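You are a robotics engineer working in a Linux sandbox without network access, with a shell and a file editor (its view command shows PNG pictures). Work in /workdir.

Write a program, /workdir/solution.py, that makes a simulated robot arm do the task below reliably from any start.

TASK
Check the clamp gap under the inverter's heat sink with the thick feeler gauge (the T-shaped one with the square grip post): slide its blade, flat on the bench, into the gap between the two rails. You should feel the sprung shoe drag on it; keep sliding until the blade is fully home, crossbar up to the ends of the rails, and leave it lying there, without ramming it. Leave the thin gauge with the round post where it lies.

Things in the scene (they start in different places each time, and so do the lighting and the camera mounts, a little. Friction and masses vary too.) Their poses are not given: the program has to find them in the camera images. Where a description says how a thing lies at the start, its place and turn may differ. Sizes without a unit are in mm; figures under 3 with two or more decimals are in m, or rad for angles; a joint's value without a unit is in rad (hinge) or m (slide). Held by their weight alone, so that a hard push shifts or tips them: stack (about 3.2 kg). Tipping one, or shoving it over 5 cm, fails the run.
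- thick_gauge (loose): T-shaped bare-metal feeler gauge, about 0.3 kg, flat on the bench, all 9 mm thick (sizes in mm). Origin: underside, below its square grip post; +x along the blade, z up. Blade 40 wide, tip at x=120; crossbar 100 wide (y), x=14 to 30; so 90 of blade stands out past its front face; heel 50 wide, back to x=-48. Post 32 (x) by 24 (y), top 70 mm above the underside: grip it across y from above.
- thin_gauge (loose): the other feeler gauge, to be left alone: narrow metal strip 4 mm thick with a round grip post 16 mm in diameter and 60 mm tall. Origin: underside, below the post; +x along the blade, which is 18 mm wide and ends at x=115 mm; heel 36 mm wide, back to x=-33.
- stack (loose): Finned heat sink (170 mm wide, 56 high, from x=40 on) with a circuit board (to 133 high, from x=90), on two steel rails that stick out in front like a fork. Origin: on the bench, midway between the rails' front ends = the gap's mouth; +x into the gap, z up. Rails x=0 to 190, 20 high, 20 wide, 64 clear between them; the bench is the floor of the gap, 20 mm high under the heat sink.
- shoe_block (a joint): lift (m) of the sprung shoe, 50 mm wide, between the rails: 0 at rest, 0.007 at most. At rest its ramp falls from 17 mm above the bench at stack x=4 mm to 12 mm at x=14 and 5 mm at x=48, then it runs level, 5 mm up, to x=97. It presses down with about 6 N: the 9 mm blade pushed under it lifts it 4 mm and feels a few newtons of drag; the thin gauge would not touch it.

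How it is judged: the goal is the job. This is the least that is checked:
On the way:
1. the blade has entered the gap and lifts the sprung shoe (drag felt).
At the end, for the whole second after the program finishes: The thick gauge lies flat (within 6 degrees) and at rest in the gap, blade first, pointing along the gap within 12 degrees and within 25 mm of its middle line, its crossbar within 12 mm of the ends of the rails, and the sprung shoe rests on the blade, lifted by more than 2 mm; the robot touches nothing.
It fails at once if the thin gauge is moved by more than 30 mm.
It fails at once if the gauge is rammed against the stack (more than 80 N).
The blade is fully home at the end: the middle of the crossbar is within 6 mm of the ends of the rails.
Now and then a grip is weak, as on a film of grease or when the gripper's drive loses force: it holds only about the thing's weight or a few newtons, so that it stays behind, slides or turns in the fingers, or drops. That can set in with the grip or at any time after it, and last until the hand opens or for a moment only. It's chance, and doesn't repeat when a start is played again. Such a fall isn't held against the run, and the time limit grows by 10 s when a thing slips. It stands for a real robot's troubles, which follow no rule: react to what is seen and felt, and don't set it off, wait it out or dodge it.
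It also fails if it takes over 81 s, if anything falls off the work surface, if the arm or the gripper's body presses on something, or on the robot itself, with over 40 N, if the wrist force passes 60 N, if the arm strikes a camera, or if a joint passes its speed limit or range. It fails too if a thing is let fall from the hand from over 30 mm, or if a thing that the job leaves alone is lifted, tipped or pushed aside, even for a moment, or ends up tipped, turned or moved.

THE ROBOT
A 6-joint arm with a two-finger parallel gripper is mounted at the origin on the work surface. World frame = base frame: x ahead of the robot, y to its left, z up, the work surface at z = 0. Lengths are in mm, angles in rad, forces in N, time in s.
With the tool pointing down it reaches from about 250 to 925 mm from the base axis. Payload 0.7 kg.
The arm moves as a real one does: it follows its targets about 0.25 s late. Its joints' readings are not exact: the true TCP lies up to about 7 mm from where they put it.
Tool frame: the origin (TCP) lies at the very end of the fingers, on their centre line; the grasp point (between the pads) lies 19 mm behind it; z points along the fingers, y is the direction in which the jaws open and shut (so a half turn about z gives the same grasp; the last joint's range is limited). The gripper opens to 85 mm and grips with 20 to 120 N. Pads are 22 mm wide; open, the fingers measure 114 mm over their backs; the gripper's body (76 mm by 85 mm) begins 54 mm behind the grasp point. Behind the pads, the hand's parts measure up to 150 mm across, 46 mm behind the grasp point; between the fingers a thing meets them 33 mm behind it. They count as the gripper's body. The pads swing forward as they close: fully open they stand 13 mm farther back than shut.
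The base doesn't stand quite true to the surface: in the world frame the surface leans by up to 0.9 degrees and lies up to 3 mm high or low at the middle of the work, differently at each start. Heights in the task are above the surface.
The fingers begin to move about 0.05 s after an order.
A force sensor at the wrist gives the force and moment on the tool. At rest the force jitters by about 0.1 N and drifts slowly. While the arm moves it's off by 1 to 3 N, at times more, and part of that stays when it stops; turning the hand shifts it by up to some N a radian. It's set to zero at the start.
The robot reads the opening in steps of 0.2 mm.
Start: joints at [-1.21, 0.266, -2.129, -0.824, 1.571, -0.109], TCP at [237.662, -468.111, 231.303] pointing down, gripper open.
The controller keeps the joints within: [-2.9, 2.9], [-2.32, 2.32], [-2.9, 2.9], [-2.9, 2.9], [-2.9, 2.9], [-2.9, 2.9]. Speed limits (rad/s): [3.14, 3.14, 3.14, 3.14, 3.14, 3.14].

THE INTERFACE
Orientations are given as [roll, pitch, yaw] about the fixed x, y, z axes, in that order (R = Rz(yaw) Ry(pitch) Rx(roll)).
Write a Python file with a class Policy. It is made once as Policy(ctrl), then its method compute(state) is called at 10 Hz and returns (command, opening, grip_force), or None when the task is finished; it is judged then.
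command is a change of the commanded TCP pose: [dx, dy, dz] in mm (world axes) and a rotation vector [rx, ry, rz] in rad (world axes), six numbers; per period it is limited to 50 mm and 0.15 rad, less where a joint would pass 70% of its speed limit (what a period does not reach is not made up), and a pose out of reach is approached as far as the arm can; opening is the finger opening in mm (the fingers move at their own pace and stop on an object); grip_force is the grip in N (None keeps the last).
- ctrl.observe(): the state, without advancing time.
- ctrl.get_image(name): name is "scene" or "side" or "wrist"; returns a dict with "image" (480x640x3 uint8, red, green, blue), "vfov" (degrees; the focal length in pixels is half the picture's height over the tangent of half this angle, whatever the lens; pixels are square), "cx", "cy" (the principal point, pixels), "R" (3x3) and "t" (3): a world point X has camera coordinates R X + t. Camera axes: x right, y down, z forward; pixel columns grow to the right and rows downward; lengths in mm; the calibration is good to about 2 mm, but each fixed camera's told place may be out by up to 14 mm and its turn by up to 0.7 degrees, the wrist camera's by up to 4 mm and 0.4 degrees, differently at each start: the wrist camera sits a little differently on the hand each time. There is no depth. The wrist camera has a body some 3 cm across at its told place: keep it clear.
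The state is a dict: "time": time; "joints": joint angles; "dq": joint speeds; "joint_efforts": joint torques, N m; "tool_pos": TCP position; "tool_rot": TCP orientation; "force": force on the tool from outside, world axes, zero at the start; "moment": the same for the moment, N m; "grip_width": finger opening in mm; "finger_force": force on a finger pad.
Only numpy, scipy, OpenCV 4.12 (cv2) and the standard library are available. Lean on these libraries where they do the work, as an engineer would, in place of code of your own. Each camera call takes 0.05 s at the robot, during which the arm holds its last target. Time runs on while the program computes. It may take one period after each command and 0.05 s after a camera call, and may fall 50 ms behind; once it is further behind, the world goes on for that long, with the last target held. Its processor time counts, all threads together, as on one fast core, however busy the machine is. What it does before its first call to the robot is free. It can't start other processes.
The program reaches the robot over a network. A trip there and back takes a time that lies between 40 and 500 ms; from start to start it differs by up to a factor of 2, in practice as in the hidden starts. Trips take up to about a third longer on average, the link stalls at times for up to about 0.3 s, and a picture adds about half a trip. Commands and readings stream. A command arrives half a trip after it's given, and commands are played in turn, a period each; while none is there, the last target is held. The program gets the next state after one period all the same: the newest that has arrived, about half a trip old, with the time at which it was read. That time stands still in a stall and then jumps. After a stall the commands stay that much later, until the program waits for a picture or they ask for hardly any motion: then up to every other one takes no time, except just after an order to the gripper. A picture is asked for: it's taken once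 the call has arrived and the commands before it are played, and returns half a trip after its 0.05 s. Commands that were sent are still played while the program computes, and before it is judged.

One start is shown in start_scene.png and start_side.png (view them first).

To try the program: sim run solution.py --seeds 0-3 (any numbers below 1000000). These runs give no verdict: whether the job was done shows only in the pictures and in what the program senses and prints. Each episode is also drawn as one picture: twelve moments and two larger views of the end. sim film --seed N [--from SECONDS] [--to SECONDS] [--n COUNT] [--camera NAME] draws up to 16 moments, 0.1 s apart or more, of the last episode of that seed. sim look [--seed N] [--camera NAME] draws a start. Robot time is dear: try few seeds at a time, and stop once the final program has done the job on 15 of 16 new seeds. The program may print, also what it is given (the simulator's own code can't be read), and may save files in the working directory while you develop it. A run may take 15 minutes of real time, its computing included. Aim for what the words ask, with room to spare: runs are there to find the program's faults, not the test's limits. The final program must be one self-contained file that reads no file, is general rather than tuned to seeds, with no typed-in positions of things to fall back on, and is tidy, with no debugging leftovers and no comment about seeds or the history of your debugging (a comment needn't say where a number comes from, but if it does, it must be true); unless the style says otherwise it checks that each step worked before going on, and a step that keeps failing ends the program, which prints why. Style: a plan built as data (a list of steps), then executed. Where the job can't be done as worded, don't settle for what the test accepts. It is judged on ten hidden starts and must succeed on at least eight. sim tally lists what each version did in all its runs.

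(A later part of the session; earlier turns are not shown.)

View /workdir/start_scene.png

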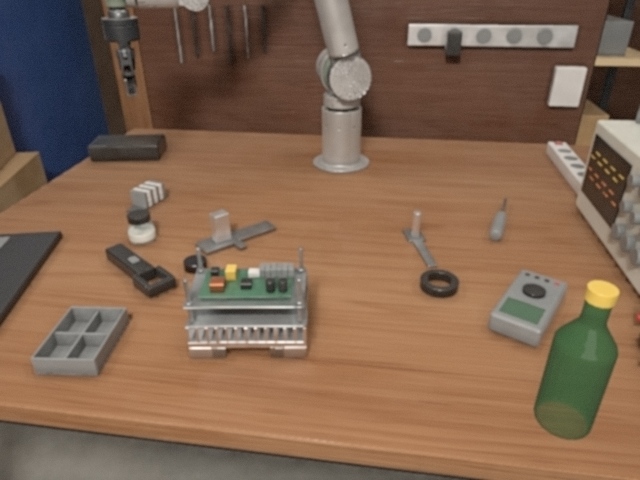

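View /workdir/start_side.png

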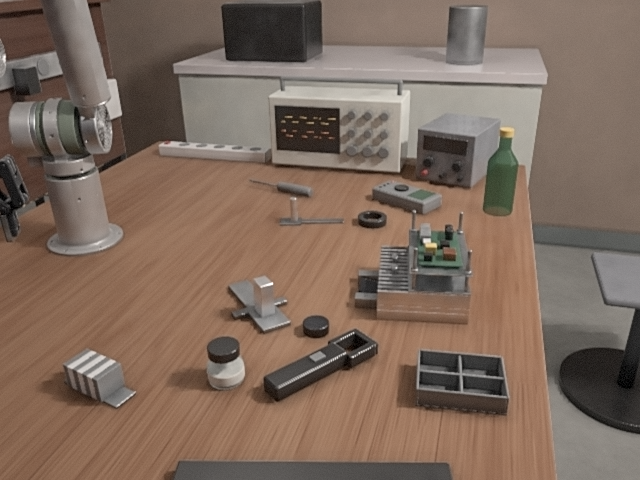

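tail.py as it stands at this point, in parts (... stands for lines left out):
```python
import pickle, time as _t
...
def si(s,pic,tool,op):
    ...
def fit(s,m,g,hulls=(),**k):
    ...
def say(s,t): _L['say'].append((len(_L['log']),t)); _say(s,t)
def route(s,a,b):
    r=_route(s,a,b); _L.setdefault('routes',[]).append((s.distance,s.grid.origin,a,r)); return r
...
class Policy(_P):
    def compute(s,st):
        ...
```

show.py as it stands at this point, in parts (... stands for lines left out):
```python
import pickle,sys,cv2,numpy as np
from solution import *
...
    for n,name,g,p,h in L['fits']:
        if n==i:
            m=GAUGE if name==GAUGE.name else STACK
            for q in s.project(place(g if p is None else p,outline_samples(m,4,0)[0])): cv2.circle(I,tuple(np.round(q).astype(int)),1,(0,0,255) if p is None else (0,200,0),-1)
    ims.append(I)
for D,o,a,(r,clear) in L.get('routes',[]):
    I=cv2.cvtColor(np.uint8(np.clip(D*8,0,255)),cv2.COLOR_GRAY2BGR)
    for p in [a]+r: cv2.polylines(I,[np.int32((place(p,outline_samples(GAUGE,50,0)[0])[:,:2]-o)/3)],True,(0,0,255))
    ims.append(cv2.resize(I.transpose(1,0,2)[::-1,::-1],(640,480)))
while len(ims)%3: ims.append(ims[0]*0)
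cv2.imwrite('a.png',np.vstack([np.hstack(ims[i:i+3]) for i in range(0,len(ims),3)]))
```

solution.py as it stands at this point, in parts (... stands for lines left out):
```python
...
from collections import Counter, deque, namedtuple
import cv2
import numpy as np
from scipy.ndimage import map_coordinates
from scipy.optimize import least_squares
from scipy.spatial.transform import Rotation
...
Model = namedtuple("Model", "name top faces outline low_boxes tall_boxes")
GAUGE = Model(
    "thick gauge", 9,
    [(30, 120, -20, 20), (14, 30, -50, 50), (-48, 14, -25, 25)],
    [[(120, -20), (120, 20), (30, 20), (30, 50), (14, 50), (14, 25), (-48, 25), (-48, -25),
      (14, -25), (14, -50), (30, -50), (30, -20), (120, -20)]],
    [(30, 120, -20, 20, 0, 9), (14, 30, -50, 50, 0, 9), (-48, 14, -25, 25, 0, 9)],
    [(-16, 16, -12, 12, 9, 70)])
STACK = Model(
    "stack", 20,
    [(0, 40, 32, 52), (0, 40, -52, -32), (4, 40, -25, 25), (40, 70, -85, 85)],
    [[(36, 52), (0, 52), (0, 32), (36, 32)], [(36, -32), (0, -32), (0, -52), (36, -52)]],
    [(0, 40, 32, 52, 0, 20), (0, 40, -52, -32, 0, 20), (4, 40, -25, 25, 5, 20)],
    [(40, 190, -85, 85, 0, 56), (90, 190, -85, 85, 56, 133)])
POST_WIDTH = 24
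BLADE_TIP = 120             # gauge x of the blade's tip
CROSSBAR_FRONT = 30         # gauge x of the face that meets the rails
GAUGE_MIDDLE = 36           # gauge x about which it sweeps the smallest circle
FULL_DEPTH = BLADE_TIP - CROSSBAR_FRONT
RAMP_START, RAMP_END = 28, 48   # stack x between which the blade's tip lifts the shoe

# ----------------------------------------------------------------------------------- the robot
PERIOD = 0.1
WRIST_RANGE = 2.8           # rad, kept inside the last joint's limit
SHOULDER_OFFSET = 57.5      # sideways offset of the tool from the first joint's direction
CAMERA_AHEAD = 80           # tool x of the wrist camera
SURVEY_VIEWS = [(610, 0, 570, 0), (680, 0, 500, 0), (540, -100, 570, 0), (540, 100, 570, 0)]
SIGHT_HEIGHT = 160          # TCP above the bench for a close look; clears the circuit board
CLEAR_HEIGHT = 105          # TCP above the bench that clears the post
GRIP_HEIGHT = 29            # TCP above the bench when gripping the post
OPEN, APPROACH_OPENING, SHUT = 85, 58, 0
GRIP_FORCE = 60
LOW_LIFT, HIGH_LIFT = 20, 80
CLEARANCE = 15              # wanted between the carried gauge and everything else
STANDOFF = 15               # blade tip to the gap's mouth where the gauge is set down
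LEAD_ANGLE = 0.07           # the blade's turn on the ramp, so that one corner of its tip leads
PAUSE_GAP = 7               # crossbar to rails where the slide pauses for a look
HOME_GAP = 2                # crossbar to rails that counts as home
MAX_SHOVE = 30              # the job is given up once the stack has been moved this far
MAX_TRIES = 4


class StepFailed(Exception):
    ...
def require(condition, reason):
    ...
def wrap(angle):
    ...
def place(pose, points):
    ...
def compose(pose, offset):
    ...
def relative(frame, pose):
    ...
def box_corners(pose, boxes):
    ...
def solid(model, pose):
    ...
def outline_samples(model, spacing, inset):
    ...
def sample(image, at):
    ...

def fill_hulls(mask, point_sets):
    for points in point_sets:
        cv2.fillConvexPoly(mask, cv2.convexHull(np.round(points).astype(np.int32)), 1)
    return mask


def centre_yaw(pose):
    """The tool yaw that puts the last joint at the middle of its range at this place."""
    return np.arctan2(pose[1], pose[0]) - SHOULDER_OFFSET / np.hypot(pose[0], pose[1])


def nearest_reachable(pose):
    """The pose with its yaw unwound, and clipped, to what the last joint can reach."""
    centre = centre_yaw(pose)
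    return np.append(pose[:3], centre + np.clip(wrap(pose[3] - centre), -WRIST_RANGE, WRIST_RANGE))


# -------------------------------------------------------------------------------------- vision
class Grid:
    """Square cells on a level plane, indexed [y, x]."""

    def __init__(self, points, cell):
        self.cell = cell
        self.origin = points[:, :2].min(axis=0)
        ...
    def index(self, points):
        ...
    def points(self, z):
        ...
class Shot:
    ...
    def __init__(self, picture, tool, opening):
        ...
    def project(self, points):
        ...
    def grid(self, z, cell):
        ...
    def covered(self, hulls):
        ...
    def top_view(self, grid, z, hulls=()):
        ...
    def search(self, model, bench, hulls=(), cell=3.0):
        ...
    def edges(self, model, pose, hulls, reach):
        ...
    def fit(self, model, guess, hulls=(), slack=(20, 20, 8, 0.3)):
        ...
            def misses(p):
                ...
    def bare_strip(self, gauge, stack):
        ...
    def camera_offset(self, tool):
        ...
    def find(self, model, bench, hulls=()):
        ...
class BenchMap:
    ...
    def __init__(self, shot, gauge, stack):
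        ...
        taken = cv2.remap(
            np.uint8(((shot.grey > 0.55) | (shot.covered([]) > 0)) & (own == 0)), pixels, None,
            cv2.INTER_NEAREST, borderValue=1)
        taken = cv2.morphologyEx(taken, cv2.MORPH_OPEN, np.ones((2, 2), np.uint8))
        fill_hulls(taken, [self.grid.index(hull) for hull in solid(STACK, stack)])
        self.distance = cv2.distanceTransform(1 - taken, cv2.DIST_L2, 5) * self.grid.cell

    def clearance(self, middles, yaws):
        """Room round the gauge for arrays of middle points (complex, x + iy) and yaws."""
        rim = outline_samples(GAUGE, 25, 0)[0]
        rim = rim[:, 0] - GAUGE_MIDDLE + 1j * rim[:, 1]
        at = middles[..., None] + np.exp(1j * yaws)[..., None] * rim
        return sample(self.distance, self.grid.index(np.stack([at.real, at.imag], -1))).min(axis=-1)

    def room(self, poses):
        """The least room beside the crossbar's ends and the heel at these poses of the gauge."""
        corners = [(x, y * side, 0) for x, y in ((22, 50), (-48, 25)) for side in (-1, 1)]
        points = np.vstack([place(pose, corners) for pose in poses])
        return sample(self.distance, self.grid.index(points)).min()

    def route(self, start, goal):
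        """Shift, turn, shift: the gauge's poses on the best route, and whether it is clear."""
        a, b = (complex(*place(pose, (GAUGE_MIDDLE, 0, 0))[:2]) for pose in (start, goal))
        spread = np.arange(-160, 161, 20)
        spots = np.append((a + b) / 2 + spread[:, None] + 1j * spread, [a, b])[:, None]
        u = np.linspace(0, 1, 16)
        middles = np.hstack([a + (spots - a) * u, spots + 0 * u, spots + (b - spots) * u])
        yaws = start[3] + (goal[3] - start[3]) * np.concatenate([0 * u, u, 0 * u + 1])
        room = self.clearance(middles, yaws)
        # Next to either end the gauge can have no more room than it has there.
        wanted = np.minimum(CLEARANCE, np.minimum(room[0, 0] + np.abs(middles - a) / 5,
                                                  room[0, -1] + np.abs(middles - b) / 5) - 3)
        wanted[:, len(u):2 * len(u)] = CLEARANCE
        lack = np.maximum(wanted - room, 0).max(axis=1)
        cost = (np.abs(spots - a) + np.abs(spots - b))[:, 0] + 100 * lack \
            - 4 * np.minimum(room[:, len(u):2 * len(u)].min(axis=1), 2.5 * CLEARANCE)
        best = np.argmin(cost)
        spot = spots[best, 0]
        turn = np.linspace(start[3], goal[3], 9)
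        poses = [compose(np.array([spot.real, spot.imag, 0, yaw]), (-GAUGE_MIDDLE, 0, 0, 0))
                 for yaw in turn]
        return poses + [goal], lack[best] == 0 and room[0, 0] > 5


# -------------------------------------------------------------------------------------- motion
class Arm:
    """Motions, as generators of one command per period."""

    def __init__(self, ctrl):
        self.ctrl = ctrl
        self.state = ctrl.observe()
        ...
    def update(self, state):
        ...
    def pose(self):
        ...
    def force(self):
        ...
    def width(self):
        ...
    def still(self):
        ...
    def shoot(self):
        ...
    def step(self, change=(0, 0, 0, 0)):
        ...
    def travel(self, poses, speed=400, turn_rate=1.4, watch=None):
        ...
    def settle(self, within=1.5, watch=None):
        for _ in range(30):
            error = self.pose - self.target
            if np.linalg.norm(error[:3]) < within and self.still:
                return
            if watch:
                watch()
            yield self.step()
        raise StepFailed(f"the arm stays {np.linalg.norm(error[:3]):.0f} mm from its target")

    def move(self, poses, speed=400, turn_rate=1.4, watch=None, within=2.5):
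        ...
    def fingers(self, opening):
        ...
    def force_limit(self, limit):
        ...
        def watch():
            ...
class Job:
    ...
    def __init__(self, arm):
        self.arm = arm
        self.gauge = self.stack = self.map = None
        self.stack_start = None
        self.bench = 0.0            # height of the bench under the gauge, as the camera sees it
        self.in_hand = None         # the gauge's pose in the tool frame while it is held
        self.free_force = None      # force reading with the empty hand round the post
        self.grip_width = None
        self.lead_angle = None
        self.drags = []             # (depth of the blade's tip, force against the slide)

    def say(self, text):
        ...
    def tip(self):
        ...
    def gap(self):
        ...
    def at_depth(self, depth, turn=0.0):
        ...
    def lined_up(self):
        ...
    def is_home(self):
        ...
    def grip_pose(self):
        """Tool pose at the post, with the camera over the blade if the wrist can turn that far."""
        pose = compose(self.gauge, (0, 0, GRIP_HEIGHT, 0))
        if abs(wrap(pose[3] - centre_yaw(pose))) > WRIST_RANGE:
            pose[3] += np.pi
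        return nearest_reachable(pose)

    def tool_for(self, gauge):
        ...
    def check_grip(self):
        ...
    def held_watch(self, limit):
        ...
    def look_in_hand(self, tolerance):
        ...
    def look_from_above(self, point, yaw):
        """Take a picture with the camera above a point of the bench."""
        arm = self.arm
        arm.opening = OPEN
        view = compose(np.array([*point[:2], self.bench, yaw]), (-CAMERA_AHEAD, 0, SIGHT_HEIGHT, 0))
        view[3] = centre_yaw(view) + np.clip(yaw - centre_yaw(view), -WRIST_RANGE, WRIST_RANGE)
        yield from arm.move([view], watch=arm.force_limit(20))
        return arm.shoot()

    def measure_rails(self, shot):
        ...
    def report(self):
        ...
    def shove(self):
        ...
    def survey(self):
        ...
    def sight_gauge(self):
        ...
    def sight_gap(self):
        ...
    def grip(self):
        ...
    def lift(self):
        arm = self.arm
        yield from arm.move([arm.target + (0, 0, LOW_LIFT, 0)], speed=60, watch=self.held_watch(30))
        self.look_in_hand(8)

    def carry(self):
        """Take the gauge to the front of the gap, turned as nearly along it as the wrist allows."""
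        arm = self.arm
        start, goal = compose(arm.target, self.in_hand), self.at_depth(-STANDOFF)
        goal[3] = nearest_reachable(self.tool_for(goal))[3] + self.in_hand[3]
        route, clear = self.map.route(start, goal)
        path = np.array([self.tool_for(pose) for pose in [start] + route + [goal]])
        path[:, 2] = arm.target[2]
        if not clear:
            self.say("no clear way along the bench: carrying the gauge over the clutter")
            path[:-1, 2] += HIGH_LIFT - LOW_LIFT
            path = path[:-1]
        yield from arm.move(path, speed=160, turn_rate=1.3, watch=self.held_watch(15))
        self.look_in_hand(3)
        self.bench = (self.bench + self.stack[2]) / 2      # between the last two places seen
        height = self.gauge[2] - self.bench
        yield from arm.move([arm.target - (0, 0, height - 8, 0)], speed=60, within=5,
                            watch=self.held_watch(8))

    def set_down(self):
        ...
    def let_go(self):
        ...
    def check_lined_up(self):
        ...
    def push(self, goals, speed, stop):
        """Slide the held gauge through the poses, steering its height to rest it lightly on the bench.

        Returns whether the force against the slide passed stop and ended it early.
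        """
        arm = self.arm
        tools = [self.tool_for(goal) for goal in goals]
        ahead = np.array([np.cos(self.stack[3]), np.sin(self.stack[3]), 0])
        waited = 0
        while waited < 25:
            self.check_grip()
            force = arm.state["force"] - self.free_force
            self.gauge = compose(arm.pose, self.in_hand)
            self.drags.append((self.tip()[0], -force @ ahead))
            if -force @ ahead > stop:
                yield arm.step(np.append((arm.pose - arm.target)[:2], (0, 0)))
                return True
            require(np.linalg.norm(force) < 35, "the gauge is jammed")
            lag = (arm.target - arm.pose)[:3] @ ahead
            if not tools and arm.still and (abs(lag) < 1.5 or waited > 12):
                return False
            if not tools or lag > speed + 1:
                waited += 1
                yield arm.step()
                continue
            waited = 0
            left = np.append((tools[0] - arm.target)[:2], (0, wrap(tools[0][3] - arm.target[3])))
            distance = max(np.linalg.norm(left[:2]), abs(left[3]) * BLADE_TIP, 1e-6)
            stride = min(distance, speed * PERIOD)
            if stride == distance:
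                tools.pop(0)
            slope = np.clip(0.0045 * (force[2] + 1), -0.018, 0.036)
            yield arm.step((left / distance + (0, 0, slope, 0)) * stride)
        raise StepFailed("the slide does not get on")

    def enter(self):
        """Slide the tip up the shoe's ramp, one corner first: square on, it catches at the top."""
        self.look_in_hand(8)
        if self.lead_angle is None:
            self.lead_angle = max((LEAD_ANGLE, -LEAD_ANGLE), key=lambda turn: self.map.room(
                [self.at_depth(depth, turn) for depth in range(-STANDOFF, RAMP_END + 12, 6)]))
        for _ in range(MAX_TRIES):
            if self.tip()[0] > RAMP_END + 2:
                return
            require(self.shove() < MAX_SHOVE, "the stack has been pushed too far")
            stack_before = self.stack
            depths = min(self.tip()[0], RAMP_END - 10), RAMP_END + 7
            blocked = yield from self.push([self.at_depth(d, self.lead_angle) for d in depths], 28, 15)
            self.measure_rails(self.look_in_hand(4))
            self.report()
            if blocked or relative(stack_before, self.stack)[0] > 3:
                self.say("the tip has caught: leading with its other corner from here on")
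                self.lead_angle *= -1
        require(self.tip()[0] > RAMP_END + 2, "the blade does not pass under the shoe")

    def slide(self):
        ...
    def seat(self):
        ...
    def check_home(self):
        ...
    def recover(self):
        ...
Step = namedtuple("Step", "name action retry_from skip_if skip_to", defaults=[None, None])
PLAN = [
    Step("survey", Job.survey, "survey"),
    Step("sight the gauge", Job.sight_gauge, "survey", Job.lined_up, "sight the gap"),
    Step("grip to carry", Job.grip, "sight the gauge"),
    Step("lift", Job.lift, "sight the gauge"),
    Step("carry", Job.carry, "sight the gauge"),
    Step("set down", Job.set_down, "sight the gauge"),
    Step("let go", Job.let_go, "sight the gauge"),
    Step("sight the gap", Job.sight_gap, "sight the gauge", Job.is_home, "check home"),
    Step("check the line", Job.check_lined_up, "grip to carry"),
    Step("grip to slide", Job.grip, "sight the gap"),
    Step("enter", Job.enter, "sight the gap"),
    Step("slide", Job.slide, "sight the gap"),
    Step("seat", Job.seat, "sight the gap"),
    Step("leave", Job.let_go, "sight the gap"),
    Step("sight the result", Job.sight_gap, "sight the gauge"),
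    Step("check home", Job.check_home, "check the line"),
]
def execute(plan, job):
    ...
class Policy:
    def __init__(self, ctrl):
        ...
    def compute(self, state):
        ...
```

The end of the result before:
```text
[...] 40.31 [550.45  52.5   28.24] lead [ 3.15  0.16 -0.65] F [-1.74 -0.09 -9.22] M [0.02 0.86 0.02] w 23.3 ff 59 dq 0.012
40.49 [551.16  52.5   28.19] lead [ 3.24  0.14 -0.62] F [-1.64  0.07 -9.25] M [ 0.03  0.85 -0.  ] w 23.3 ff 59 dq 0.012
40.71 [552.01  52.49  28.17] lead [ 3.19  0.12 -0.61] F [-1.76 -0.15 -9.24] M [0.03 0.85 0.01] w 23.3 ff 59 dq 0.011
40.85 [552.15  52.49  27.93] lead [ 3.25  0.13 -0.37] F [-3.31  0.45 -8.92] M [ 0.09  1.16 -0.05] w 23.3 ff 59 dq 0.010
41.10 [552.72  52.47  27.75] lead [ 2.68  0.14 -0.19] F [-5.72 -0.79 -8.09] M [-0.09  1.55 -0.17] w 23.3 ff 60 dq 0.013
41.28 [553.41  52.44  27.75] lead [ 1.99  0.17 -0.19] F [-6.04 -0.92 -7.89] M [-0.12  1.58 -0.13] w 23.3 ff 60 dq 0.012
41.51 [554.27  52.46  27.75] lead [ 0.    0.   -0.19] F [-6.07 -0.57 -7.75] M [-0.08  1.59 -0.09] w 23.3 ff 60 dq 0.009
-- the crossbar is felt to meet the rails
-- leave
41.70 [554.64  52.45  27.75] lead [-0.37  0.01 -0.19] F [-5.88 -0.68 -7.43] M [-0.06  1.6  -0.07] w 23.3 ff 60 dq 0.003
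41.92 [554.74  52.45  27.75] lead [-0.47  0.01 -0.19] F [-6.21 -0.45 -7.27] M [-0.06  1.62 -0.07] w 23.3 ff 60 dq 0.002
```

```bash
cd /workdir; python3 - <<'E'
s=open('solution.py').read()
def rep(a,b):
    global s
    assert s.count(a)==1,a
    s=s.replace(a,b)
def between(a,b,new):
    global s
    i=s.index(a); j=s.index(b,i); s=s[:i]+new+s[j:]
between("def centre_yaw","# -------------------------------------------------------------------------------------- vision",'''def centre_yaw(x, y):
    """The tool yaw that puts the last joint at the middle of its range at this place."""
    return np.arctan2(y, x) - SHOULDER_OFFSET / np.hypot(x, y)


def within_wrist_range(x, y, yaw):
    centre = centre_yaw(x, y)
    return np.clip(yaw, centre - WRIST_RANGE, centre + WRIST_RANGE)


def reachable_yaw(pose):
    """The tool yaw nearest to that of the pose, by whole turns, that the last joint can reach."""
    centre = centre_yaw(*pose[:2])
    return within_wrist_range(*pose[:2], centre + wrap(pose[3] - centre))


''')
rep('''        if abs(wrap(pose[3] - centre_yaw(pose))) > WRIST_RANGE:
            pose[3] += np.pi
        return nearest_reachable(pose)
''','''        if abs(wrap(pose[3] - centre_yaw(*pose[:2]))) > WRIST_RANGE:
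            pose[3] += np.pi
        pose[3] = reachable_yaw(pose)
        return pose
''')
rep("view[3] = centre_yaw(view) + np.clip(yaw - centre_yaw(view), -WRIST_RANGE, WRIST_RANGE)","view[3] = within_wrist_range(*view[:2], yaw)")
rep('''nearest_reachable(self.tool_for(goal))[3] + self.in_hand[3]
        route, clear = self.map.route(start, goal)
        path = np.array([self.tool_for(pose) for pose in [start] + route + [goal]])
''','''reachable_yaw(self.tool_for(goal)) + self.in_hand[3]
        route, clear = self.map.route(start, goal, self.in_hand[3])
        path = np.array([self.tool_for(pose) for pose in route])
''')
rep('''            path[:-1, 2] += HIGH_LIFT - LOW_LIFT
            path = path[:-1]
''','''            path[:, 2] += HIGH_LIFT - LOW_LIFT
''')
between("    def route(self","# -------------------------------------------------------------------------------------- motion",'''    def route(self, start, goal, turn_in_hand):
        """Shift, turn, shift: the gauge's poses on the best route, and whether it is clear."""
        a, b = (complex(*place(pose, (GAUGE_MIDDLE, 0, 0))[:2]) for pose in (start, goal))
        spread = np.arange(-160, 161, 20)
        spots = np.append((a + b) / 2 + spread[:, None] + 1j * spread, [a, b])[:, None]
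        u = np.linspace(0, 1, 16)
        turning = slice(len(u), 2 * len(u))
        middles = np.hstack([a + (spots - a) * u, spots + 0 * u, spots + (b - spots) * u])
        yaws = start[3] + (goal[3] - start[3]) * np.concatenate([0 * u, u, 0 * u + 1])
        posts = middles - GAUGE_MIDDLE * np.exp(1j * yaws)
        yaws = within_wrist_range(posts.real, posts.imag, yaws - turn_in_hand) + turn_in_hand
        room = self.clearance(posts, yaws)
        # Next to either end the gauge can have no more room than it has there.
        wanted = np.minimum(CLEARANCE, np.minimum(room[0, 0] + np.abs(middles - a) / 5,
                                                  room[0, -1] + np.abs(middles - b) / 5) - 3)
        wanted[:, turning] = CLEARANCE
        lack = np.maximum(wanted - room, 0).max(axis=1)
        length = np.abs(np.diff(middles)).sum(axis=1)
        cost = length + 100 * lack - 4 * np.minimum(room[:, turning].min(axis=1), 2.5 * CLEARANCE)
        cost[np.abs(posts).min(axis=1) < MIN_REACH] = np.inf
        best = np.argmin(cost)
        poses = np.c_[posts[best].real, posts[best].imag, 0 * yaws[best], yaws[best]]
        return poses, lack[best] == 0 and room[0, 0] > 5


''')
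between("    def clearance(self","    def room(self",'''    def clearance(self, posts, yaws):
        """Room round the gauge for arrays of post positions (complex, x + iy) and yaws."""
        rim = outline_samples(GAUGE, 25, 0)[0]
        at = posts[..., None] + np.exp(1j * yaws)[..., None] * (rim[:, 0] + 1j * rim[:, 1])
        return sample(self.distance, self.grid.index(np.stack([at.real, at.imag], -1))).min(axis=-1)

''')
rep("CAMERA_AHEAD = 80 ","MIN_REACH = 290             # the tool is kept this far from the base axis\nCAMERA_AHEAD = 80 ")
rep("PAUSE_GAP = 7 ","EASE = 1.0                  # lift at the start of a slide, where joint friction makes the tool dip\nBENCH_FRICTION = 0.25       # rough share of any press on the bench that shows up as drag\nPAUSE_GAP = 7 ")
rep('''        raise StepFailed(f"the arm stays''','''        # The controller did not take some command in full: level the tool and count on from here.
        axis = Rotation.from_euler("xyz", self.state["tool_rot"]).apply((0, 0, 1))
        self.target = self.pose
        yield np.append(np.zeros(3), np.cross(axis, (0, 0, -1))), self.opening, GRIP_FORCE
        raise StepFailed(f"the arm stays''')
rep('''            self.drags.append((self.tip()[0], -force @ ahead))
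            if -force @ ahead > stop:''','''            drag = -force @ ahead - BENCH_FRICTION * max(force[2], 0)
            self.drags.append((self.tip()[0], drag))
            if drag > stop:''')
rep("< 35, \"the gauge is jammed","< 42, \"the gauge is jammed")
rep('''            slope = np.clip(0.0045 * (force[2] + 1), -0.018, 0.036)
            yield arm.step((left / distance + (0, 0, slope, 0)) * stride)
''','''            sink = min(self.eased, 0.025 * stride)
            self.eased -= sink
            slope = np.clip(0.0045 * (force[2] + 1), -0.018, 0.036)
            yield arm.step(left * stride / distance + (0, 0, slope * stride - sink, 0))
''')
rep('''        self.look_in_hand(8)
        if self.lead_angle''','''        self.eased = EASE
        yield self.arm.step((0, 0, EASE, 0))
        self.look_in_hand(8)
        if self.lead_angle''')
rep('''        self.lead_angle = None
''','''        self.lead_angle = None
        self.eased = 0.0            # what is left of EASE
''')
open('solution.py','w').write(s)
E
sed -i 's/def route(s,a,b):/def route(s,a,b,c):/; s/_route(s,a,b);/_route(s,a,b,c);/' tail.py; sed -i 's/for p in \[a\]+r:/for p in r[::3]:/' show.py
cat solution.py tail.py > dev.py; for s in 13 31 3; do sim run dev.py --seeds $s > o$s.txt; done; cat o13.txt o31.txt o3.txt | grep -v '  fit'
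cat > zs.py <<'E'
import pickle,sys,numpy as np
for f in sys.argv[1:]:
    L=pickle.load(open(f,'rb')); i=[j for j,x in L['say'] if x=='enter'][-1]; k=[j for j,x in L['say'] if x=='leave'][-1]
    s0=L['log'][i][0]
    print(f,' '.join(f"{np.linalg.norm((st['tool_pos']-s0['tool_pos'])[:2])-15:.0f}:{st['tool_pos'][2]-s0['tool_pos'][2]:.1f}/{st['force'][2]:.0f}" for st,_,_ in L['log'][i:k:3]))
E
python3 zs.py $(grep -h pkl o13.txt o31.txt o3.txt)
```

```text
seed 13: ran (42.45 s, 0.47 s of it while the program computed)
  peaks (forces smoothed over 0.04 s; joint_speed as a share of its limit): {'wrist_N': 21.57, 'joint_speed': 0.42}
  printed:
      0.0 s  survey
      3.4 s  sight the gauge
      6.4 s  grip to carry
      9.6 s  lift
     11.3 s  carry
     17.7 s  set down
     19.8 s  let go
     21.0 s  sight the gap
     24.9 s  crossbar 106.6 mm from the rails, tip -41.3 mm off the middle, turned -19.1 degrees; stack moved 2 mm
     24.9 s  check the line
     24.9 s  grip to slide
     28.0 s  enter
     33.6 s  crossbar 35.2 mm from the rails, tip -0.5 mm off the middle, turned -4.0 degrees; stack moved 3 mm
     33.6 s  slide
     35.9 s  crossbar 6.7 mm from the rails, tip -0.6 mm off the middle, turned -0.0 degrees; stack moved 3 mm
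     35.9 s  seat
     38.0 s  the crossbar is felt to meet the rails
     38.0 s  leave
     39.2 s  sight the result
     40.9 s  crossbar -0.0 mm from the rails, tip -0.3 mm off the middle, turned +0.2 degrees; stack moved 3 mm
     40.9 s  check home
     40.9 s  the shoe was felt: drag 0.2 N before it, 2.5 N on its ramp
     40.9 s  done
    d/r_2047911.pkl
seed 13 drawn, picture: /workdir/pics/film_21_13.png
1 run
seed 31: ran (46.07 s, 0.53 s of it while the program computed)
  peaks (forces smoothed over 0.04 s; joint_speed as a share of its limit): {'wrist_N': 22.82, 'joint_speed': 0.41}
  printed:
      0.0 s  survey
      3.7 s  sight the gauge
      7.4 s  grip to carry
     11.0 s  lift
     13.3 s  carry
     19.0 s  set down
     22.1 s  let go
     23.5 s  sight the gap
     25.9 s  crossbar 104.9 mm from the rails, tip -7.1 mm off the middle, turned +0.1 degrees; stack moved 6 mm
     25.9 s  check the line
     25.9 s  grip to slide
     29.6 s  enter
     35.4 s  crossbar 39.5 mm from the rails, tip -3.3 mm off the middle, turned +3.9 degrees; stack moved 7 mm
     35.4 s  slide
     38.2 s  crossbar 7.2 mm from the rails, tip -0.4 mm off the middle, turned -0.1 degrees; stack moved 7 mm
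     38.2 s  seat
     40.9 s  the crossbar is felt to meet the rails
     40.9 s  leave
     42.3 s  sight the result
     44.5 s  crossbar 0.0 mm from the rails, tip +0.2 mm off the middle, turned +0.2 degrees; stack moved 7 mm
     44.5 s  check home
     44.5 s  the shoe was felt: drag 0.2 N before it, 4.5 N on its ramp
     44.5 s  done
    d/r_2052798.pkl
seed 31 drawn, picture: /workdir/pics/film_22_31.png
1 run
seed 3: ran (39.95 s, 0.45 s of it while the program computed)
  peaks (forces smoothed over 0.04 s; joint_speed as a share of its limit): {'wrist_N': 17.75, 'joint_speed': 0.41}
  printed:
      0.0 s  survey
      3.5 s  sight the gauge
      6.8 s  grip to carry
      9.9 s  lift
     11.9 s  carry
     16.3 s  set down
     18.9 s  let go
     20.2 s  sight the gap
     22.3 s  crossbar 105.6 mm from the rails, tip -0.1 mm off the middle, turned +0.1 degrees; stack moved 2 mm
     22.3 s  check the line
     22.3 s  grip to slide
     25.6 s  enter
     30.6 s  crossbar 35.3 mm from the rails, tip -0.2 mm off the middle, turned -4.1 degrees; stack moved 3 mm
     30.6 s  slide
     33.0 s  crossbar 6.6 mm from the rails, tip +0.5 mm off the middle, turned +0.1 degrees; stack moved 3 mm
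     33.0 s  seat
     35.2 s  the crossbar is felt to meet the rails
     35.2 s  leave
     36.4 s  sight the result
     38.4 s  crossbar -0.0 mm from the rails, tip -1.5 mm off the middle, turned +0.3 degrees; stack moved 3 mm
     38.4 s  check home
     38.4 s  the shoe was felt: drag 0.1 N before it, 3.9 N on its ramp
     38.4 s  done
    d/r_2057088.pkl
seed 3 drawn, picture: /workdir/pics/film_23_3.png
1 run
d/r_2047911.pkl -15:0.0/2 -15:-0.0/8 -15:-0.1/10 -15:-0.1/16 -13:-0.1/18 -10:-0.0/16 -8:-0.0/16 -9:-0.0/9 -4:0.3/-1 5:0.8/-3 13:1.5/-3 21:1.6/-3 29:0.7/-6 37:0.6/-8 46:0.8/-9 54:1.1/-9 57:1.3/-10 57:1.2/-10 62:1.1/-10 70:1.0/-10 77:0.8/-10 83:0.7/-10 84:0.7/-10 84:0.7/-10 85:0.7/-10 86:0.6/-10 88:0.7/-10 89:0.6/-10 90:0.4/-10
d/r_2052798.pkl -15:0.0/2 -15:-0.0/6 -15:-0.0/6 -15:-0.1/10 -14:-0.1/17 -7:0.0/17 1:0.1/17 8:0.2/18 18:0.3/17 26:0.4/16 34:0.5/18 42:0.5/13 49:0.7/6 50:0.8/5 50:0.8/5 50:0.8/5 50:0.8/5 57:1.5/-2 65:2.2/-8 72:2.5/-9 81:2.9/-9 83:3.1/-9 83:3.0/-9 83:3.1/-9 84:3.0/-10 85:3.0/-9 87:3.0/-9 88:3.0/-9 89:2.9/-9 90:2.6/-9
d/r_2057088.pkl -15:0.0/0 -15:-0.0/6 -15:-0.0/6 -14:-0.0/10 -11:-0.0/12 -5:0.1/-2 6:0.6/-3 14:0.9/-3 22:0.9/-2 30:1.0/1 39:1.0/4 47:1.1/3 54:1.2/5 56:1.2/5 56:1.2/5 62:1.2/5 69:1.3/5 77:1.4/4 83:1.5/3 84:1.5/-1 84:1.5/-1 84:1.5/-2 85:1.6/-1 87:1.6/-1 88:1.6/-1 89:1.6/-2
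```

```bash
cd /workdir; grep -A1 'fit [5-8] ' o31.txt | grep fit; python3 - <<'E'
s=open('solution.py').read()
a='''            slope = np.clip(0.0045 * (force[2] + 1), -0.018, 0.036)
'''
b='''            # A command that ran far above a sticking arm would later leave the blade hovering.
            steepest = 0.036 if arm.target[2] - arm.pose[2] < 0.7 else 0
            slope = np.clip(0.0045 * (force[2] + 1), -0.018, steepest)
'''
assert a in s
open('solution.py','w').write(s.replace(a,b))
E
cat solution.py; awk 'length>100' solution.py
```

```text
            fit 5 thick gauge [448.31  44.64  -4.59] -0.05 d [ 0.81 -0.2  -0.44  0.04]
            fit 6 thick gauge [513.61  41.68  -3.84] 3.73 d [-0.07 -0.01 -0.08 -0.01]
            fit 6 stack [583.05  52.96  -2.12] -0.19 d [0.58 1.2  1.72 0.03]
            fit 7 thick gauge [545.76  52.63  -1.53] -0.32 d [-0.38 -0.12  0.1  -0.12]
            fit 7 stack [583.    52.7   -1.62] -0.24 d [-0.04 -0.26 -0.09 -0.05]
            fit 8 thick gauge [554.43  51.56  -4.93] 0.05 d [-1.22  0.7  -0.79  0.05]
            fit 8 stack [583.03  51.64  -2.4 ] -0.12 d [ 0.03 -1.06  2.53  0.13]
"""Slide the thick feeler gauge into the clamp gap under the heat sink.

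The wrist camera finds the gauge and the rails by the outlines of their top faces (grey metal on
wood). The gauge is carried low, set down in front of the gap, gripped afresh so that it lies flat,
and slid home under force control. PLAN, near the end of the file, lists the steps.

A pose is an array (x, y, z, yaw) in mm and rad; the tool always points straight down.
"""
from collections import Counter, deque, namedtuple

import cv2
import numpy as np
from scipy.ndimage import map_coordinates
from scipy.optimize import least_squares
from scipy.spatial.transform import Rotation

cv2.setNumThreads(1)

# ---------------------------------------------------------------------------------- the things
# name; height of the top face that is looked for; that face's rectangles (x0, x1, y0, y1); its
# outline as polylines with the metal on their left; boxes (x0, x1, y0, y1, z0, z1) of the parts at
# or below that face, and of the parts that stand above it.
Model = namedtuple("Model", "name top faces outline low_boxes tall_boxes")

GAUGE = Model(
    "thick gauge", 9,
    [(30, 120, -20, 20), (14, 30, -50, 50), (-48, 14, -25, 25)],
    [[(120, -20), (120, 20), (30, 20), (30, 50), (14, 50), (14, 25), (-48, 25), (-48, -25),
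      (14, -25), (14, -50), (30, -50), (30, -20), (120, -20)]],
    [(30, 120, -20, 20, 0, 9), (14, 30, -50, 50, 0, 9), (-48, 14, -25, 25, 0, 9)],
    [(-16, 16, -12, 12, 9, 70)])
STACK = Model(
    "stack", 20,
    [(0, 40, 32, 52), (0, 40, -52, -32), (4, 40, -25, 25), (40, 70, -85, 85)],
    [[(36, 52), (0, 52), (0, 32), (36, 32)], [(36, -32), (0, -32), (0, -52), (36, -52)]],
    [(0, 40, 32, 52, 0, 20), (0, 40, -52, -32, 0, 20), (4, 40, -25, 25, 5, 20)],
    [(40, 190, -85, 85, 0, 56), (90, 190, -85, 85, 56, 133)])
POST_WIDTH = 24
BLADE_TIP = 120             # gauge x of the blade's tip
CROSSBAR_FRONT = 30         # gauge x of the face that meets the rails
GAUGE_MIDDLE = 36           # gauge x about which it sweeps the smallest circle
FULL_DEPTH = BLADE_TIP - CROSSBAR_FRONT
RAMP_START, RAMP_END = 28, 48   # stack x between which the blade's tip lifts the shoe

# ----------------------------------------------------------------------------------- the robot
PERIOD = 0.1
WRIST_RANGE = 2.8           # rad, kept inside the last joint's limit
SHOULDER_OFFSET = 57.5      # sideways offset of the tool from the first joint's direction
MIN_REACH = 290             # the tool is kept this far from the base axis
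CAMERA_AHEAD = 80           # tool x of the wrist camera
SURVEY_VIEWS = [(610, 0, 570, 0), (680, 0, 500, 0), (540, -100, 570, 0), (540, 100, 570, 0)]
SIGHT_HEIGHT = 160          # TCP above the bench for a close look; clears the circuit board
CLEAR_HEIGHT = 105          # TCP above the bench that clears the post
GRIP_HEIGHT = 29            # TCP above the bench when gripping the post
OPEN, APPROACH_OPENING, SHUT = 85, 58, 0
GRIP_FORCE = 60
LOW_LIFT, HIGH_LIFT = 20, 80
CLEARANCE = 15              # wanted between the carried gauge and everything else
STANDOFF = 15               # blade tip to the gap's mouth where the gauge is set down
LEAD_ANGLE = 0.07           # the blade's turn on the ramp, so that one corner of its tip leads
EASE = 1.0                  # lift at the start of a slide, where joint friction makes the tool dip
BENCH_FRICTION = 0.25       # rough share of any press on the bench that shows up as drag
PAUSE_GAP = 7               # crossbar to rails where the slide pauses for a look
HOME_GAP = 2                # crossbar to rails that counts as home
MAX_SHOVE = 30              # the job is given up once the stack has been moved this far
MAX_TRIES = 4


class StepFailed(Exception):
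    pass


def require(condition, reason):
    if not condition:
        raise StepFailed(reason)


# ------------------------------------------------------------------------------------ geometry
def wrap(angle):
    return (angle + np.pi) % (2 * np.pi) - np.pi


def place(pose, points):
    """World coordinates of points (..., 3) given in the frame of pose."""
    return np.asarray(points, float) @ Rotation.from_euler("z", pose[3]).as_matrix().T + pose[:3]


def compose(pose, offset):
    return np.append(place(pose, offset[:3]), pose[3] + offset[3])


def relative(frame, pose):
    """The pose as seen from frame."""
    xyz = Rotation.from_euler("z", -frame[3]).apply(pose[:3] - frame[:3])
    return np.append(xyz, wrap(pose[3] - frame[3]))


def box_corners(pose, boxes):
    return [place(pose, [(x, y, z) for x in b[:2] for y in b[2:4] for z in b[4:]]) for b in boxes]


def solid(model, pose):
    return box_corners(pose, model.low_boxes + model.tall_boxes)


def outline_samples(model, spacing, inset):
    """Points along the top face's outline, inset from its corners, and their outward normals."""
    points, normals = [], []
    for line in model.outline:
        for a, b in zip(np.array(line[:-1], float), np.array(line[1:], float)):
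            length = np.linalg.norm(b - a)
            along = (b - a) / length
            for s in np.linspace(inset, length - inset, int(length / spacing) + 2):
                points.append((*(a + s * along), model.top))
                normals.append((along[1], -along[0], 0))
    return np.array(points), np.array(normals)


def sample(image, at):
    """Interpolated values of an image at (column, row) positions."""
    return map_coordinates(image, [at[..., 1], at[..., 0]], order=1, mode="nearest")


def fill_hulls(mask, point_sets):
    for points in point_sets:
        cv2.fillConvexPoly(mask, cv2.convexHull(np.round(points).astype(np.int32)), 1)
    return mask


def centre_yaw(x, y):
    """The tool yaw that puts the last joint at the middle of its range at this place."""
    return np.arctan2(y, x) - SHOULDER_OFFSET / np.hypot(x, y)


def within_wrist_range(x, y, yaw):
    centre = centre_yaw(x, y)
    return np.clip(yaw, centre - WRIST_RANGE, centre + WRIST_RANGE)


def reachable_yaw(pose):
    """The tool yaw nearest to that of the pose, by whole turns, that the last joint can reach."""
    centre = centre_yaw(*pose[:2])
    return within_wrist_range(*pose[:2], centre + wrap(pose[3] - centre))


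# -------------------------------------------------------------------------------------- vision
class Grid:
    """Square cells on a level plane, indexed [y, x]."""

    def __init__(self, points, cell):
        self.cell = cell
        self.origin = points[:, :2].min(axis=0)
        self.shape = tuple((np.ptp(points[:, :2], axis=0) / cell).astype(int)[::-1] + 1)

    def index(self, points):
        return (points[..., :2] - self.origin) / self.cell

    def points(self, z):
        rows, cols = np.indices(self.shape)
        return np.dstack([cols * self.cell + self.origin[0], rows * self.cell + self.origin[1],
                          np.full(self.shape, z)])


class Shot:
    """A wrist picture, reduced to how much each pixel differs from the bench's colour."""

    def __init__(self, picture, tool, opening):
        image = cv2.GaussianBlur(picture["image"].astype(np.float32), (0, 0), 0.7)
        red, blue = image[..., 0], image[..., 2]
        self.size = np.array(red.shape[::-1])
        self.R, self.t = np.array(picture["R"]), np.array(picture["t"])
        self.focal = red.shape[0] / 2 / np.tan(np.radians(picture["vfov"]) / 2)
        self.centre = np.array([picture["cx"], picture["cy"]])
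        wood = np.percentile((blue / (red + 1))[::4, ::4], 25)
        # Zero on wood in light or shade; linear in the pixel values, so blur does not move edges.
        self.sheen = (blue - wood * red) / (1 - wood)
        self.brightness = np.log(image.sum(axis=2) + 10)
        self.grey = np.clip(self.sheen / (red + 5), 0, 1)
        inner, back = opening / 2 - 4, 13 * (opening / OPEN) ** 3
        self.hand = box_corners(tool, [
            box for side in (-1, 1)
            for box in [(-14, 14, side * inner, side * (inner + 20), back - 1, back + 45),
                        (-16, 16, side * (inner - 4), side * 75, back + 42, 80)]])

    def project(self, points):
        camera = points @ self.R.T + self.t
        return self.focal * camera[..., :2] / np.maximum(camera[..., 2:], 1) + self.centre

    def grid(self, z, cell):
        """A grid over the part of the plane at height z that is in the picture."""
        pixels = np.array([(0, 0), (1, 0), (1, 1), (0, 1)]) * self.size
        rays = np.c_[(pixels - self.centre) / self.focal, np.ones(4)] @ self.R
        eye = -self.R.T @ self.t
        return Grid(eye + rays * (z - eye[2]) / rays[:, 2:], cell)

    def covered(self, hulls):
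        """Mask of the pixels on or next to the hand and the given convex bodies."""
        mask = fill_hulls(np.zeros(self.grey.shape, np.uint8),
                          [self.project(hull) for hull in self.hand + list(hulls)])
        return cv2.dilate(mask, np.ones((7, 7), np.uint8))

    def top_view(self, grid, z, hulls=()):
        """The plane at height z from above: +1 where grey, -1 where wood, 0 where not seen."""
        signed = np.clip((self.grey - 0.45) * 5, -1, 1) * (1 - self.covered(hulls))
        pixels = self.project(grid.points(z)).astype(np.float32)
        return cv2.remap(signed.astype(np.float32), pixels, None, cv2.INTER_LINEAR)

    def search(self, model, bench, hulls=(), cell=3.0):
        """The pose whose top face best matches grey with wood all round, anywhere in the picture."""
        half = int(135 / cell)
        y, x = (np.indices((2 * half + 1,) * 2) - half) * cell
        face = np.any([(x >= f[0]) & (x <= f[1]) & (y >= f[2]) & (y <= f[3])
                       for f in model.faces], axis=0)
        rim = ~face & (cv2.distanceTransform(np.uint8(~face), cv2.DIST_L2, 3) * cell < 16)
        for x0, x1, y0, y1, _, _ in model.tall_boxes:
            rim &= ~((x >= x0) & (x <= x1) & (y >= y0) & (y <= y1))
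        template = np.float32(face / face.sum() - rim / rim.sum()) / 2
        grid = self.grid(bench + model.top, cell)
        view = np.pad(self.top_view(grid, bench + model.top, hulls), half)
        best = (-np.inf, None)
        for degrees in range(0, 360, 6):
            turn = cv2.getRotationMatrix2D((half, half), -degrees, 1)
            turned = cv2.warpAffine(template, turn, template.shape)
            _, score, _, at = cv2.minMaxLoc(cv2.matchTemplate(view, turned, cv2.TM_CCORR))
            if score > best[0]:
                best = (score, np.array([*(grid.origin + np.array(at) * cell), bench,
                                         np.radians(degrees)]))
        return best[1]

    def edges(self, model, pose, hulls, reach):
        """Look for the metal's edge within reach (mm) of each visible outline sample.

        Returns the samples, the pixels found, the outline's normals in the picture, and whether
        each is a true step from metal to wood.
        """
        points, normals = outline_samples(model, 2.5, 2.5)
        pixels = self.project(place(pose, points))
        tangent = self.project(place(pose, points + np.cross(normals, (0, 0, 1)))) - pixels
        across = self.project(place(pose, points + normals)) - pixels
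        normal = tangent[:, ::-1] * (1, -1) / np.linalg.norm(tangent, axis=1, keepdims=True)
        scale = np.sum(normal * across, axis=1)
        normal *= np.sign(scale)[:, None]
        covered = self.covered(box_corners(pose, model.tall_boxes) + list(hulls))
        visible = np.all((pixels > 6) & (pixels < self.size - 7), axis=1)
        visible[visible] = covered[tuple(np.round(pixels[visible]).astype(int).T[::-1])] == 0
        points, pixels, normal = points[visible], pixels[visible], normal[visible]
        require(len(points) >= 24, f"too little of the {model.name} is in view")

        span = max(reach * np.abs(scale).mean(), 2.5)
        offsets = np.arange(-span, span, 0.25)
        line = pixels[:, None] + offsets[:, None] * normal[:, None]
        step = normal[:, None]
        fall = sample(self.sheen, line - step) - sample(self.sheen, line + step)
        contrast = sample(self.grey, line - 2.5 * step) - sample(self.grey, line + 2.5 * step)
        best = np.arange(len(points)), np.argmax(fall * (contrast > 0.2), axis=1)
        return points, line[best], normal, contrast[best] > 0.2

    def fit(self, model, guess, hulls=(), slack=(20, 20, 8, 0.3)):
        """Refine a pose on the outline's edges; slack is how far the guess may be out."""
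        pose = np.array(guess, float)
        for reach in (9, 5, 2.5, 1.5):
            points, pixels, normal, found = self.edges(model, pose, hulls, reach)

            def misses(p):
                return np.sum((self.project(place(p, points)) - pixels) * normal, axis=1)

            pose = least_squares(lambda p: np.append(misses(p)[found], (p - guess) / slack), pose,
                                 loss="soft_l1", x_scale=(1, 1, 1, 0.01), max_nfev=15).x
        share = np.mean(found & (np.abs(misses(pose)) < 2))
        require(share > 0.7, f"only {share:.0%} of the {model.name}'s outline fits the picture")
        return pose

    def bare_strip(self, gauge, stack):
        """Width of the bench that shows between the crossbar and the rails, seen from above."""
        along = np.arange(-3, 22, 0.25) + relative(stack, gauge)[0] + CROSSBAR_FRONT
        points = [[(x, y, GAUGE.top) for x in along] for y in (-40, -37, 37, 40)]
        wood = sample(self.grey, self.project(place(stack, points))) < 0.5
        return wood.sum(axis=1).mean() * 0.25

    def camera_offset(self, tool):
        """The sideways shift (mm) that centres the calibration on the open fingers, or None."""
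        point = place(tool, (0, 0, 13))
        centre = self.project(point)
        scale = self.focal / (self.R @ point + self.t)[2]
        rows = self.brightness[int(centre[1]) - 5:int(centre[1]) + 20]
        pads = []
        for side in (-1, 1):
            columns = int(centre[0]) + side * (int(OPEN / 2 * scale) + np.arange(-28, 28))
            darkens = rows[:, columns - 2 * side] - rows[:, columns + 2 * side] > 0.3
            pads.append(columns[np.argmax(darkens, axis=1)])
        left, right = (np.array(pads) - centre[0]) / scale
        plausible = (right - left > OPEN - 5) & (right - left < OPEN + 2)
        return np.median((left + right)[plausible]) / 2 if plausible.mean() > 0.7 else None

    def find(self, model, bench, hulls=()):
< truncated lines 303-504 >
...ist can turn that far."""
        pose = compose(self.gauge, (0, 0, GRIP_HEIGHT, 0))
        if abs(wrap(pose[3] - centre_yaw(*pose[:2]))) > WRIST_RANGE:
            pose[3] += np.pi
        pose[3] = reachable_yaw(pose)
        return pose

    def tool_for(self, gauge):
        """Tool pose that brings the held gauge to the given pose."""
        return compose(gauge, relative(self.in_hand, np.zeros(4)))

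    # Looking and feeling.

    def check_grip(self):
        require(abs(self.arm.width - self.grip_width) < 2.5, "the post has slipped from the fingers")

    def held_watch(self, limit):
        check_force = self.arm.force_limit(limit)
        return lambda: (self.check_grip(), check_force())

    def look_in_hand(self, tolerance):
        """Measure the held gauge; fails if it has moved in the fingers. Returns the picture."""
        shot = self.arm.shoot()
        expected = compose(self.arm.pose, self.in_hand)
        self.gauge = shot.fit(GAUGE, expected, solid(STACK, self.stack))
        self.in_hand = relative(self.arm.pose, self.gauge)
        slip = np.linalg.norm((self.gauge - expected)[:3])
        require(slip < tolerance, f"the gauge has moved {slip:.0f} mm in the fingers")
        return shot

    def look_from_above(self, point, yaw):
        """Take a picture with the camera above a point of the bench."""
        arm = self.arm
        arm.opening = OPEN
        view = compose(np.array([*point[:2], self.bench, yaw]), (-CAMERA_AHEAD, 0, SIGHT_HEIGHT, 0))
        view[3] = within_wrist_range(*view[:2], yaw)
        yield from arm.move([view], watch=arm.force_limit(20))
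        return arm.shoot()

    def measure_rails(self, shot):
        guess = np.append(self.stack[:2], (self.gauge[2], self.stack[3]))
        hulls = solid(GAUGE, self.gauge)
        try:
            self.stack = shot.fit(STACK, guess, hulls, slack=(20, 20, 1, 0.3))
        except StepFailed:
            self.stack = shot.find(STACK, guess[2], hulls)

    def report(self):
        _, side, _, turn = self.tip()
        self.say(f"crossbar {self.gap():.1f} mm from the rails, tip {side:+.1f} mm off the middle, "
                 f"turned {np.degrees(turn):+.1f} degrees; stack moved {self.shove():.0f} mm")

    def shove(self):
        return np.linalg.norm((self.stack - self.stack_start)[:2])

    # The steps.

    def survey(self):
        """Find the stack, the gauge and the clutter from high above."""
        for view in SURVEY_VIEWS:
            yield from self.arm.move([view])
            shot = self.arm.shoot()
            try:
                stack = shot.find(STACK, 0)
                gauge = shot.find(GAUGE, 0, solid(STACK, stack))
            except StepFailed as failure:
                self.say(f"trying another view: {failure}")
                continue
            self.stack, self.gauge, self.bench = stack, gauge, gauge[2]
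            self.map = BenchMap(shot, gauge, stack)
            if self.stack_start is None:
                self.stack_start = stack
            return
        raise StepFailed("no view shows both the stack and the thick gauge")

    def sight_gauge(self):
        """Measure the gauge from close by."""
        yaw = self.grip_pose()[3]
        middle = np.append(place(self.gauge, (GAUGE_MIDDLE, 0, 0)), yaw)
        shot = yield from self.look_from_above(place(middle, (62, 0, 0)), yaw)
        self.gauge = shot.find(GAUGE, self.bench, solid(STACK, self.stack))
        self.bench = self.gauge[2]

    def sight_gap(self):
        """Measure the gauge and the rails in one picture."""
        shot = yield from self.look_from_above(place(self.stack, (12, 0, 0)), wrap(self.stack[3]))
        self.gauge = shot.find(GAUGE, self.bench, solid(STACK, self.stack))
        self.bench = self.gauge[2]
        self.measure_rails(shot)
        if self.lined_up() and self.gap() < 5:
            # So near home the ends of the rails merge with the crossbar and cannot be fitted.
            strip = shot.bare_strip(self.gauge, self.stack)
            self.stack = compose(self.stack, (strip - self.gap(), 0, 0, 0))
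        self.report()

    def grip(self):
        arm = self.arm
        tool = self.grip_pose()
        arm.opening = APPROACH_OPENING
        watch = arm.force_limit(12)
        yield from arm.travel([tool + (0, 0, CLEAR_HEIGHT - GRIP_HEIGHT, 0)], watch=watch)
        yield from arm.move([tool], speed=110, watch=watch)
        self.free_force = arm.force
        yield from arm.fingers(SHUT)
        require(abs(arm.width - POST_WIDTH) < 3, f"the fingers stopped at {arm.width:.1f} mm")
        self.grip_width = arm.width
        self.in_hand = relative(arm.pose, self.gauge)

    def lift(self):
        arm = self.arm
        yield from arm.move([arm.target + (0, 0, LOW_LIFT, 0)], speed=60, watch=self.held_watch(30))
        self.look_in_hand(8)

    def carry(self):
        """Take the gauge to the front of the gap, turned as nearly along it as the wrist allows."""
        arm = self.arm
        start, goal = compose(arm.target, self.in_hand), self.at_depth(-STANDOFF)
        goal[3] = reachable_yaw(self.tool_for(goal)) + self.in_hand[3]
        route, clear = self.map.route(start, goal, self.in_hand[3])
        path = np.array([self.tool_for(pose) for pose in route])
        path[:, 2] = arm.target[2]
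        if not clear:
            self.say("no clear way along the bench: carrying the gauge over the clutter")
            path[:, 2] += HIGH_LIFT - LOW_LIFT
        yield from arm.move(path, speed=160, turn_rate=1.3, watch=self.held_watch(15))
        self.look_in_hand(3)
        self.bench = (self.bench + self.stack[2]) / 2      # between the last two places seen
        height = self.gauge[2] - self.bench
        yield from arm.move([arm.target - (0, 0, height - 8, 0)], speed=60, within=5,
                            watch=self.held_watch(8))

    def set_down(self):
        """Lower the gauge until it is felt to bear on the bench."""
        arm = self.arm
        base = arm.force[2]
        landing = self.bench - self.in_hand[2]
        while arm.target[2] > max(landing - 10, self.bench + GRIP_HEIGHT - 9):
            # A touch well above the bench is a gauge hanging askew: press on, to turn it level.
            high = arm.pose[2] > landing + LOW_LIFT + 5
            if arm.state["force"][2] - base > (15 if high else 5):
                yield arm.step((0, 0, arm.pose[2] - arm.target[2], 0))
                return
            room = arm.target[2] - arm.pose[2] + (7 if high else 4)
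            yield arm.step((0, 0, -np.clip(room, 0, 0.8), 0))
        yield from arm.settle(3)

    def let_go(self):
        arm = self.arm
        if self.in_hand is not None:
            self.gauge = compose(arm.pose, self.in_hand)
            self.gauge[2] = self.bench
            self.in_hand = None
        yield from arm.fingers(APPROACH_OPENING)
        require(arm.width > POST_WIDTH + 15, "the fingers do not open")
        rise = max(self.bench + CLEAR_HEIGHT - arm.target[2], 0)
        yield from arm.travel([arm.target + (0, 0, rise, 0)], speed=200)

    def check_lined_up(self):
        require(self.lined_up(), "the gauge is not lined up with the gap")

    def push(self, goals, speed, stop):
        """Slide the held gauge through the poses, steering its height to rest it lightly on the bench.

        Returns whether the force against the slide passed stop and ended it early.
        """
        arm = self.arm
        tools = [self.tool_for(goal) for goal in goals]
        ahead = np.array([np.cos(self.stack[3]), np.sin(self.stack[3]), 0])
        waited = 0
        while waited < 25:
            self.check_grip()
            force = arm.state["force"] - self.free_force
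            self.gauge = compose(arm.pose, self.in_hand)
            drag = -force @ ahead - BENCH_FRICTION * max(force[2], 0)
            self.drags.append((self.tip()[0], drag))
            if drag > stop:
                yield arm.step(np.append((arm.pose - arm.target)[:2], (0, 0)))
                return True
            require(np.linalg.norm(force) < 42, "the gauge is jammed")
            lag = (arm.target - arm.pose)[:3] @ ahead
            if not tools and arm.still and (abs(lag) < 1.5 or waited > 12):
                return False
            if not tools or lag > speed + 1:
                waited += 1
                yield arm.step()
                continue
            waited = 0
            left = np.append((tools[0] - arm.target)[:2], (0, wrap(tools[0][3] - arm.target[3])))
            distance = max(np.linalg.norm(left[:2]), abs(left[3]) * BLADE_TIP, 1e-6)
            stride = min(distance, speed * PERIOD)
            if stride == distance:
                tools.pop(0)
            sink = min(self.eased, 0.025 * stride)
            self.eased -= sink
            # A command that ran far above a sticking arm would later leave the blade hovering.
            steepest = 0.036 if arm.target[2] - arm.pose[2] < 0.7 else 0
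            slope = np.clip(0.0045 * (force[2] + 1), -0.018, steepest)
            yield arm.step(left * stride / distance + (0, 0, slope * stride - sink, 0))
        raise StepFailed("the slide does not get on")

    def enter(self):
        """Slide the tip up the shoe's ramp, one corner first: square on, it catches at the top."""
        self.eased = EASE
        yield self.arm.step((0, 0, EASE, 0))
        self.look_in_hand(8)
        if self.lead_angle is None:
            self.lead_angle = max((LEAD_ANGLE, -LEAD_ANGLE), key=lambda turn: self.map.room(
                [self.at_depth(depth, turn) for depth in range(-STANDOFF, RAMP_END + 12, 6)]))
        for _ in range(MAX_TRIES):
            if self.tip()[0] > RAMP_END + 2:
                return
            require(self.shove() < MAX_SHOVE, "the stack has been pushed too far")
            stack_before = self.stack
            depths = min(self.tip()[0], RAMP_END - 10), RAMP_END + 7
            blocked = yield from self.push([self.at_depth(d, self.lead_angle) for d in depths], 28, 15)
            self.measure_rails(self.look_in_hand(4))
            self.report()
            if blocked or relative(stack_before, self.stack)[0] > 3:
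                self.say("the tip has caught: leading with its other corner from here on")
                self.lead_angle *= -1
        require(self.tip()[0] > RAMP_END + 2, "the blade does not pass under the shoe")

    def slide(self):
        """Straighten the blade and slide it on to just short of home."""
        if self.gap() > PAUSE_GAP + 1:
            blocked = yield from self.push([self.at_depth(FULL_DEPTH - PAUSE_GAP)], 28, 15)
            require(not blocked, "the blade is blocked before it is home")
            self.measure_rails(self.look_in_hand(4))
            self.report()
            require(self.gap() < PAUSE_GAP + 4, "the stack has moved with the blade")

    def seat(self):
        """Creep on until the crossbar is felt to meet the rails."""
        drag = max((force for _, force in self.drags[-10:]), default=5)
        touched = yield from self.push([self.at_depth(FULL_DEPTH + 2.5)], 4, max(drag, 2) + 2.5)
        self.say("the crossbar is felt to meet the rails" if touched else "end of the stroke")

    def check_home(self):
        require(self.is_home(), "the gauge is not home")
        before = np.median([f for depth, f in self.drags if 0 < depth < RAMP_START - 3] or [0])
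        on_ramp = max((f for depth, f in self.drags if RAMP_START < depth < RAMP_END), default=0)
        self.say(f"{'the shoe was felt' if on_ramp > before + 1 else 'the shoe was NOT felt'}: "
                 f"drag {before:.1f} N before it, {on_ramp:.1f} N on its ramp")

    def recover(self):
        """After a failed step: put down whatever is held, and get the hand clear."""
        arm = self.arm
        if self.in_hand is not None and arm.width > POST_WIDTH - 4 \
                and compose(arm.target, self.in_hand)[2] > self.bench + 5:
            yield from self.set_down()
        if self.in_hand is not None or arm.target[2] < self.bench + CLEAR_HEIGHT:
            yield from self.let_go()


# ------------------------------------------------------------------------------------ the plan
# name; what to do; the step to go back to if it fails; a test that, if true afterwards, skips ahead.
Step = namedtuple("Step", "name action retry_from skip_if skip_to", defaults=[None, None])

PLAN = [
    Step("survey", Job.survey, "survey"),
    Step("sight the gauge", Job.sight_gauge, "survey", Job.lined_up, "sight the gap"),
    Step("grip to carry", Job.grip, "sight the gauge"),
    Step("lift", Job.lift, "sight the gauge"),
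    Step("carry", Job.carry, "sight the gauge"),
    Step("set down", Job.set_down, "sight the gauge"),
    Step("let go", Job.let_go, "sight the gauge"),
    Step("sight the gap", Job.sight_gap, "sight the gauge", Job.is_home, "check home"),
    Step("check the line", Job.check_lined_up, "grip to carry"),
    Step("grip to slide", Job.grip, "sight the gap"),
    Step("enter", Job.enter, "sight the gap"),
    Step("slide", Job.slide, "sight the gap"),
    Step("seat", Job.seat, "sight the gap"),
    Step("leave", Job.let_go, "sight the gap"),
    Step("sight the result", Job.sight_gap, "sight the gauge"),
    Step("check home", Job.check_home, "check the line"),
]


def execute(plan, job):
    names = [step.name for step in plan]
    failures = Counter()
    index = 0
    while index < len(plan):
        step = plan[index]
        index += 1
        job.say(step.name)
        try:
            yield from step.action(job) or ()
        except StepFailed as failure:
            failures[step.name] += 1
            job.say(f"'{step.name}' failed: {failure}")
            try:
                yield from job.recover()
            except StepFailed as second:
                job.say(f"giving up: could not get clear: {second}")
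                return
            if failures[step.name] >= MAX_TRIES:
                job.say(f"giving up: '{step.name}' failed {MAX_TRIES} times")
                return
            index = names.index(step.retry_from)
        else:
            if step.skip_if and step.skip_if(job):
                index = names.index(step.skip_to)
    job.say("done")


class Policy:
    def __init__(self, ctrl):
        self.arm = Arm(ctrl)
        self.job = Job(self.arm)
        self.commands = execute(PLAN, self.job)

    def compute(self, state):
        self.arm.update(state)
        return next(self.commands, None)
        """The pose whose top face best matches grey with wood all round, anywhere in the picture."""
        require(abs(self.arm.width - self.grip_width) < 2.5, "the post has slipped from the fingers")
        """Slide the held gauge through the poses, steering its height to rest it lightly on the bench.
            blocked = yield from self.push([self.at_depth(d, self.lead_angle) for d in depths], 28, 15)
# name; what to do; the step to go back to if it fails; a test that, if true afterwards, skips ahead.
```

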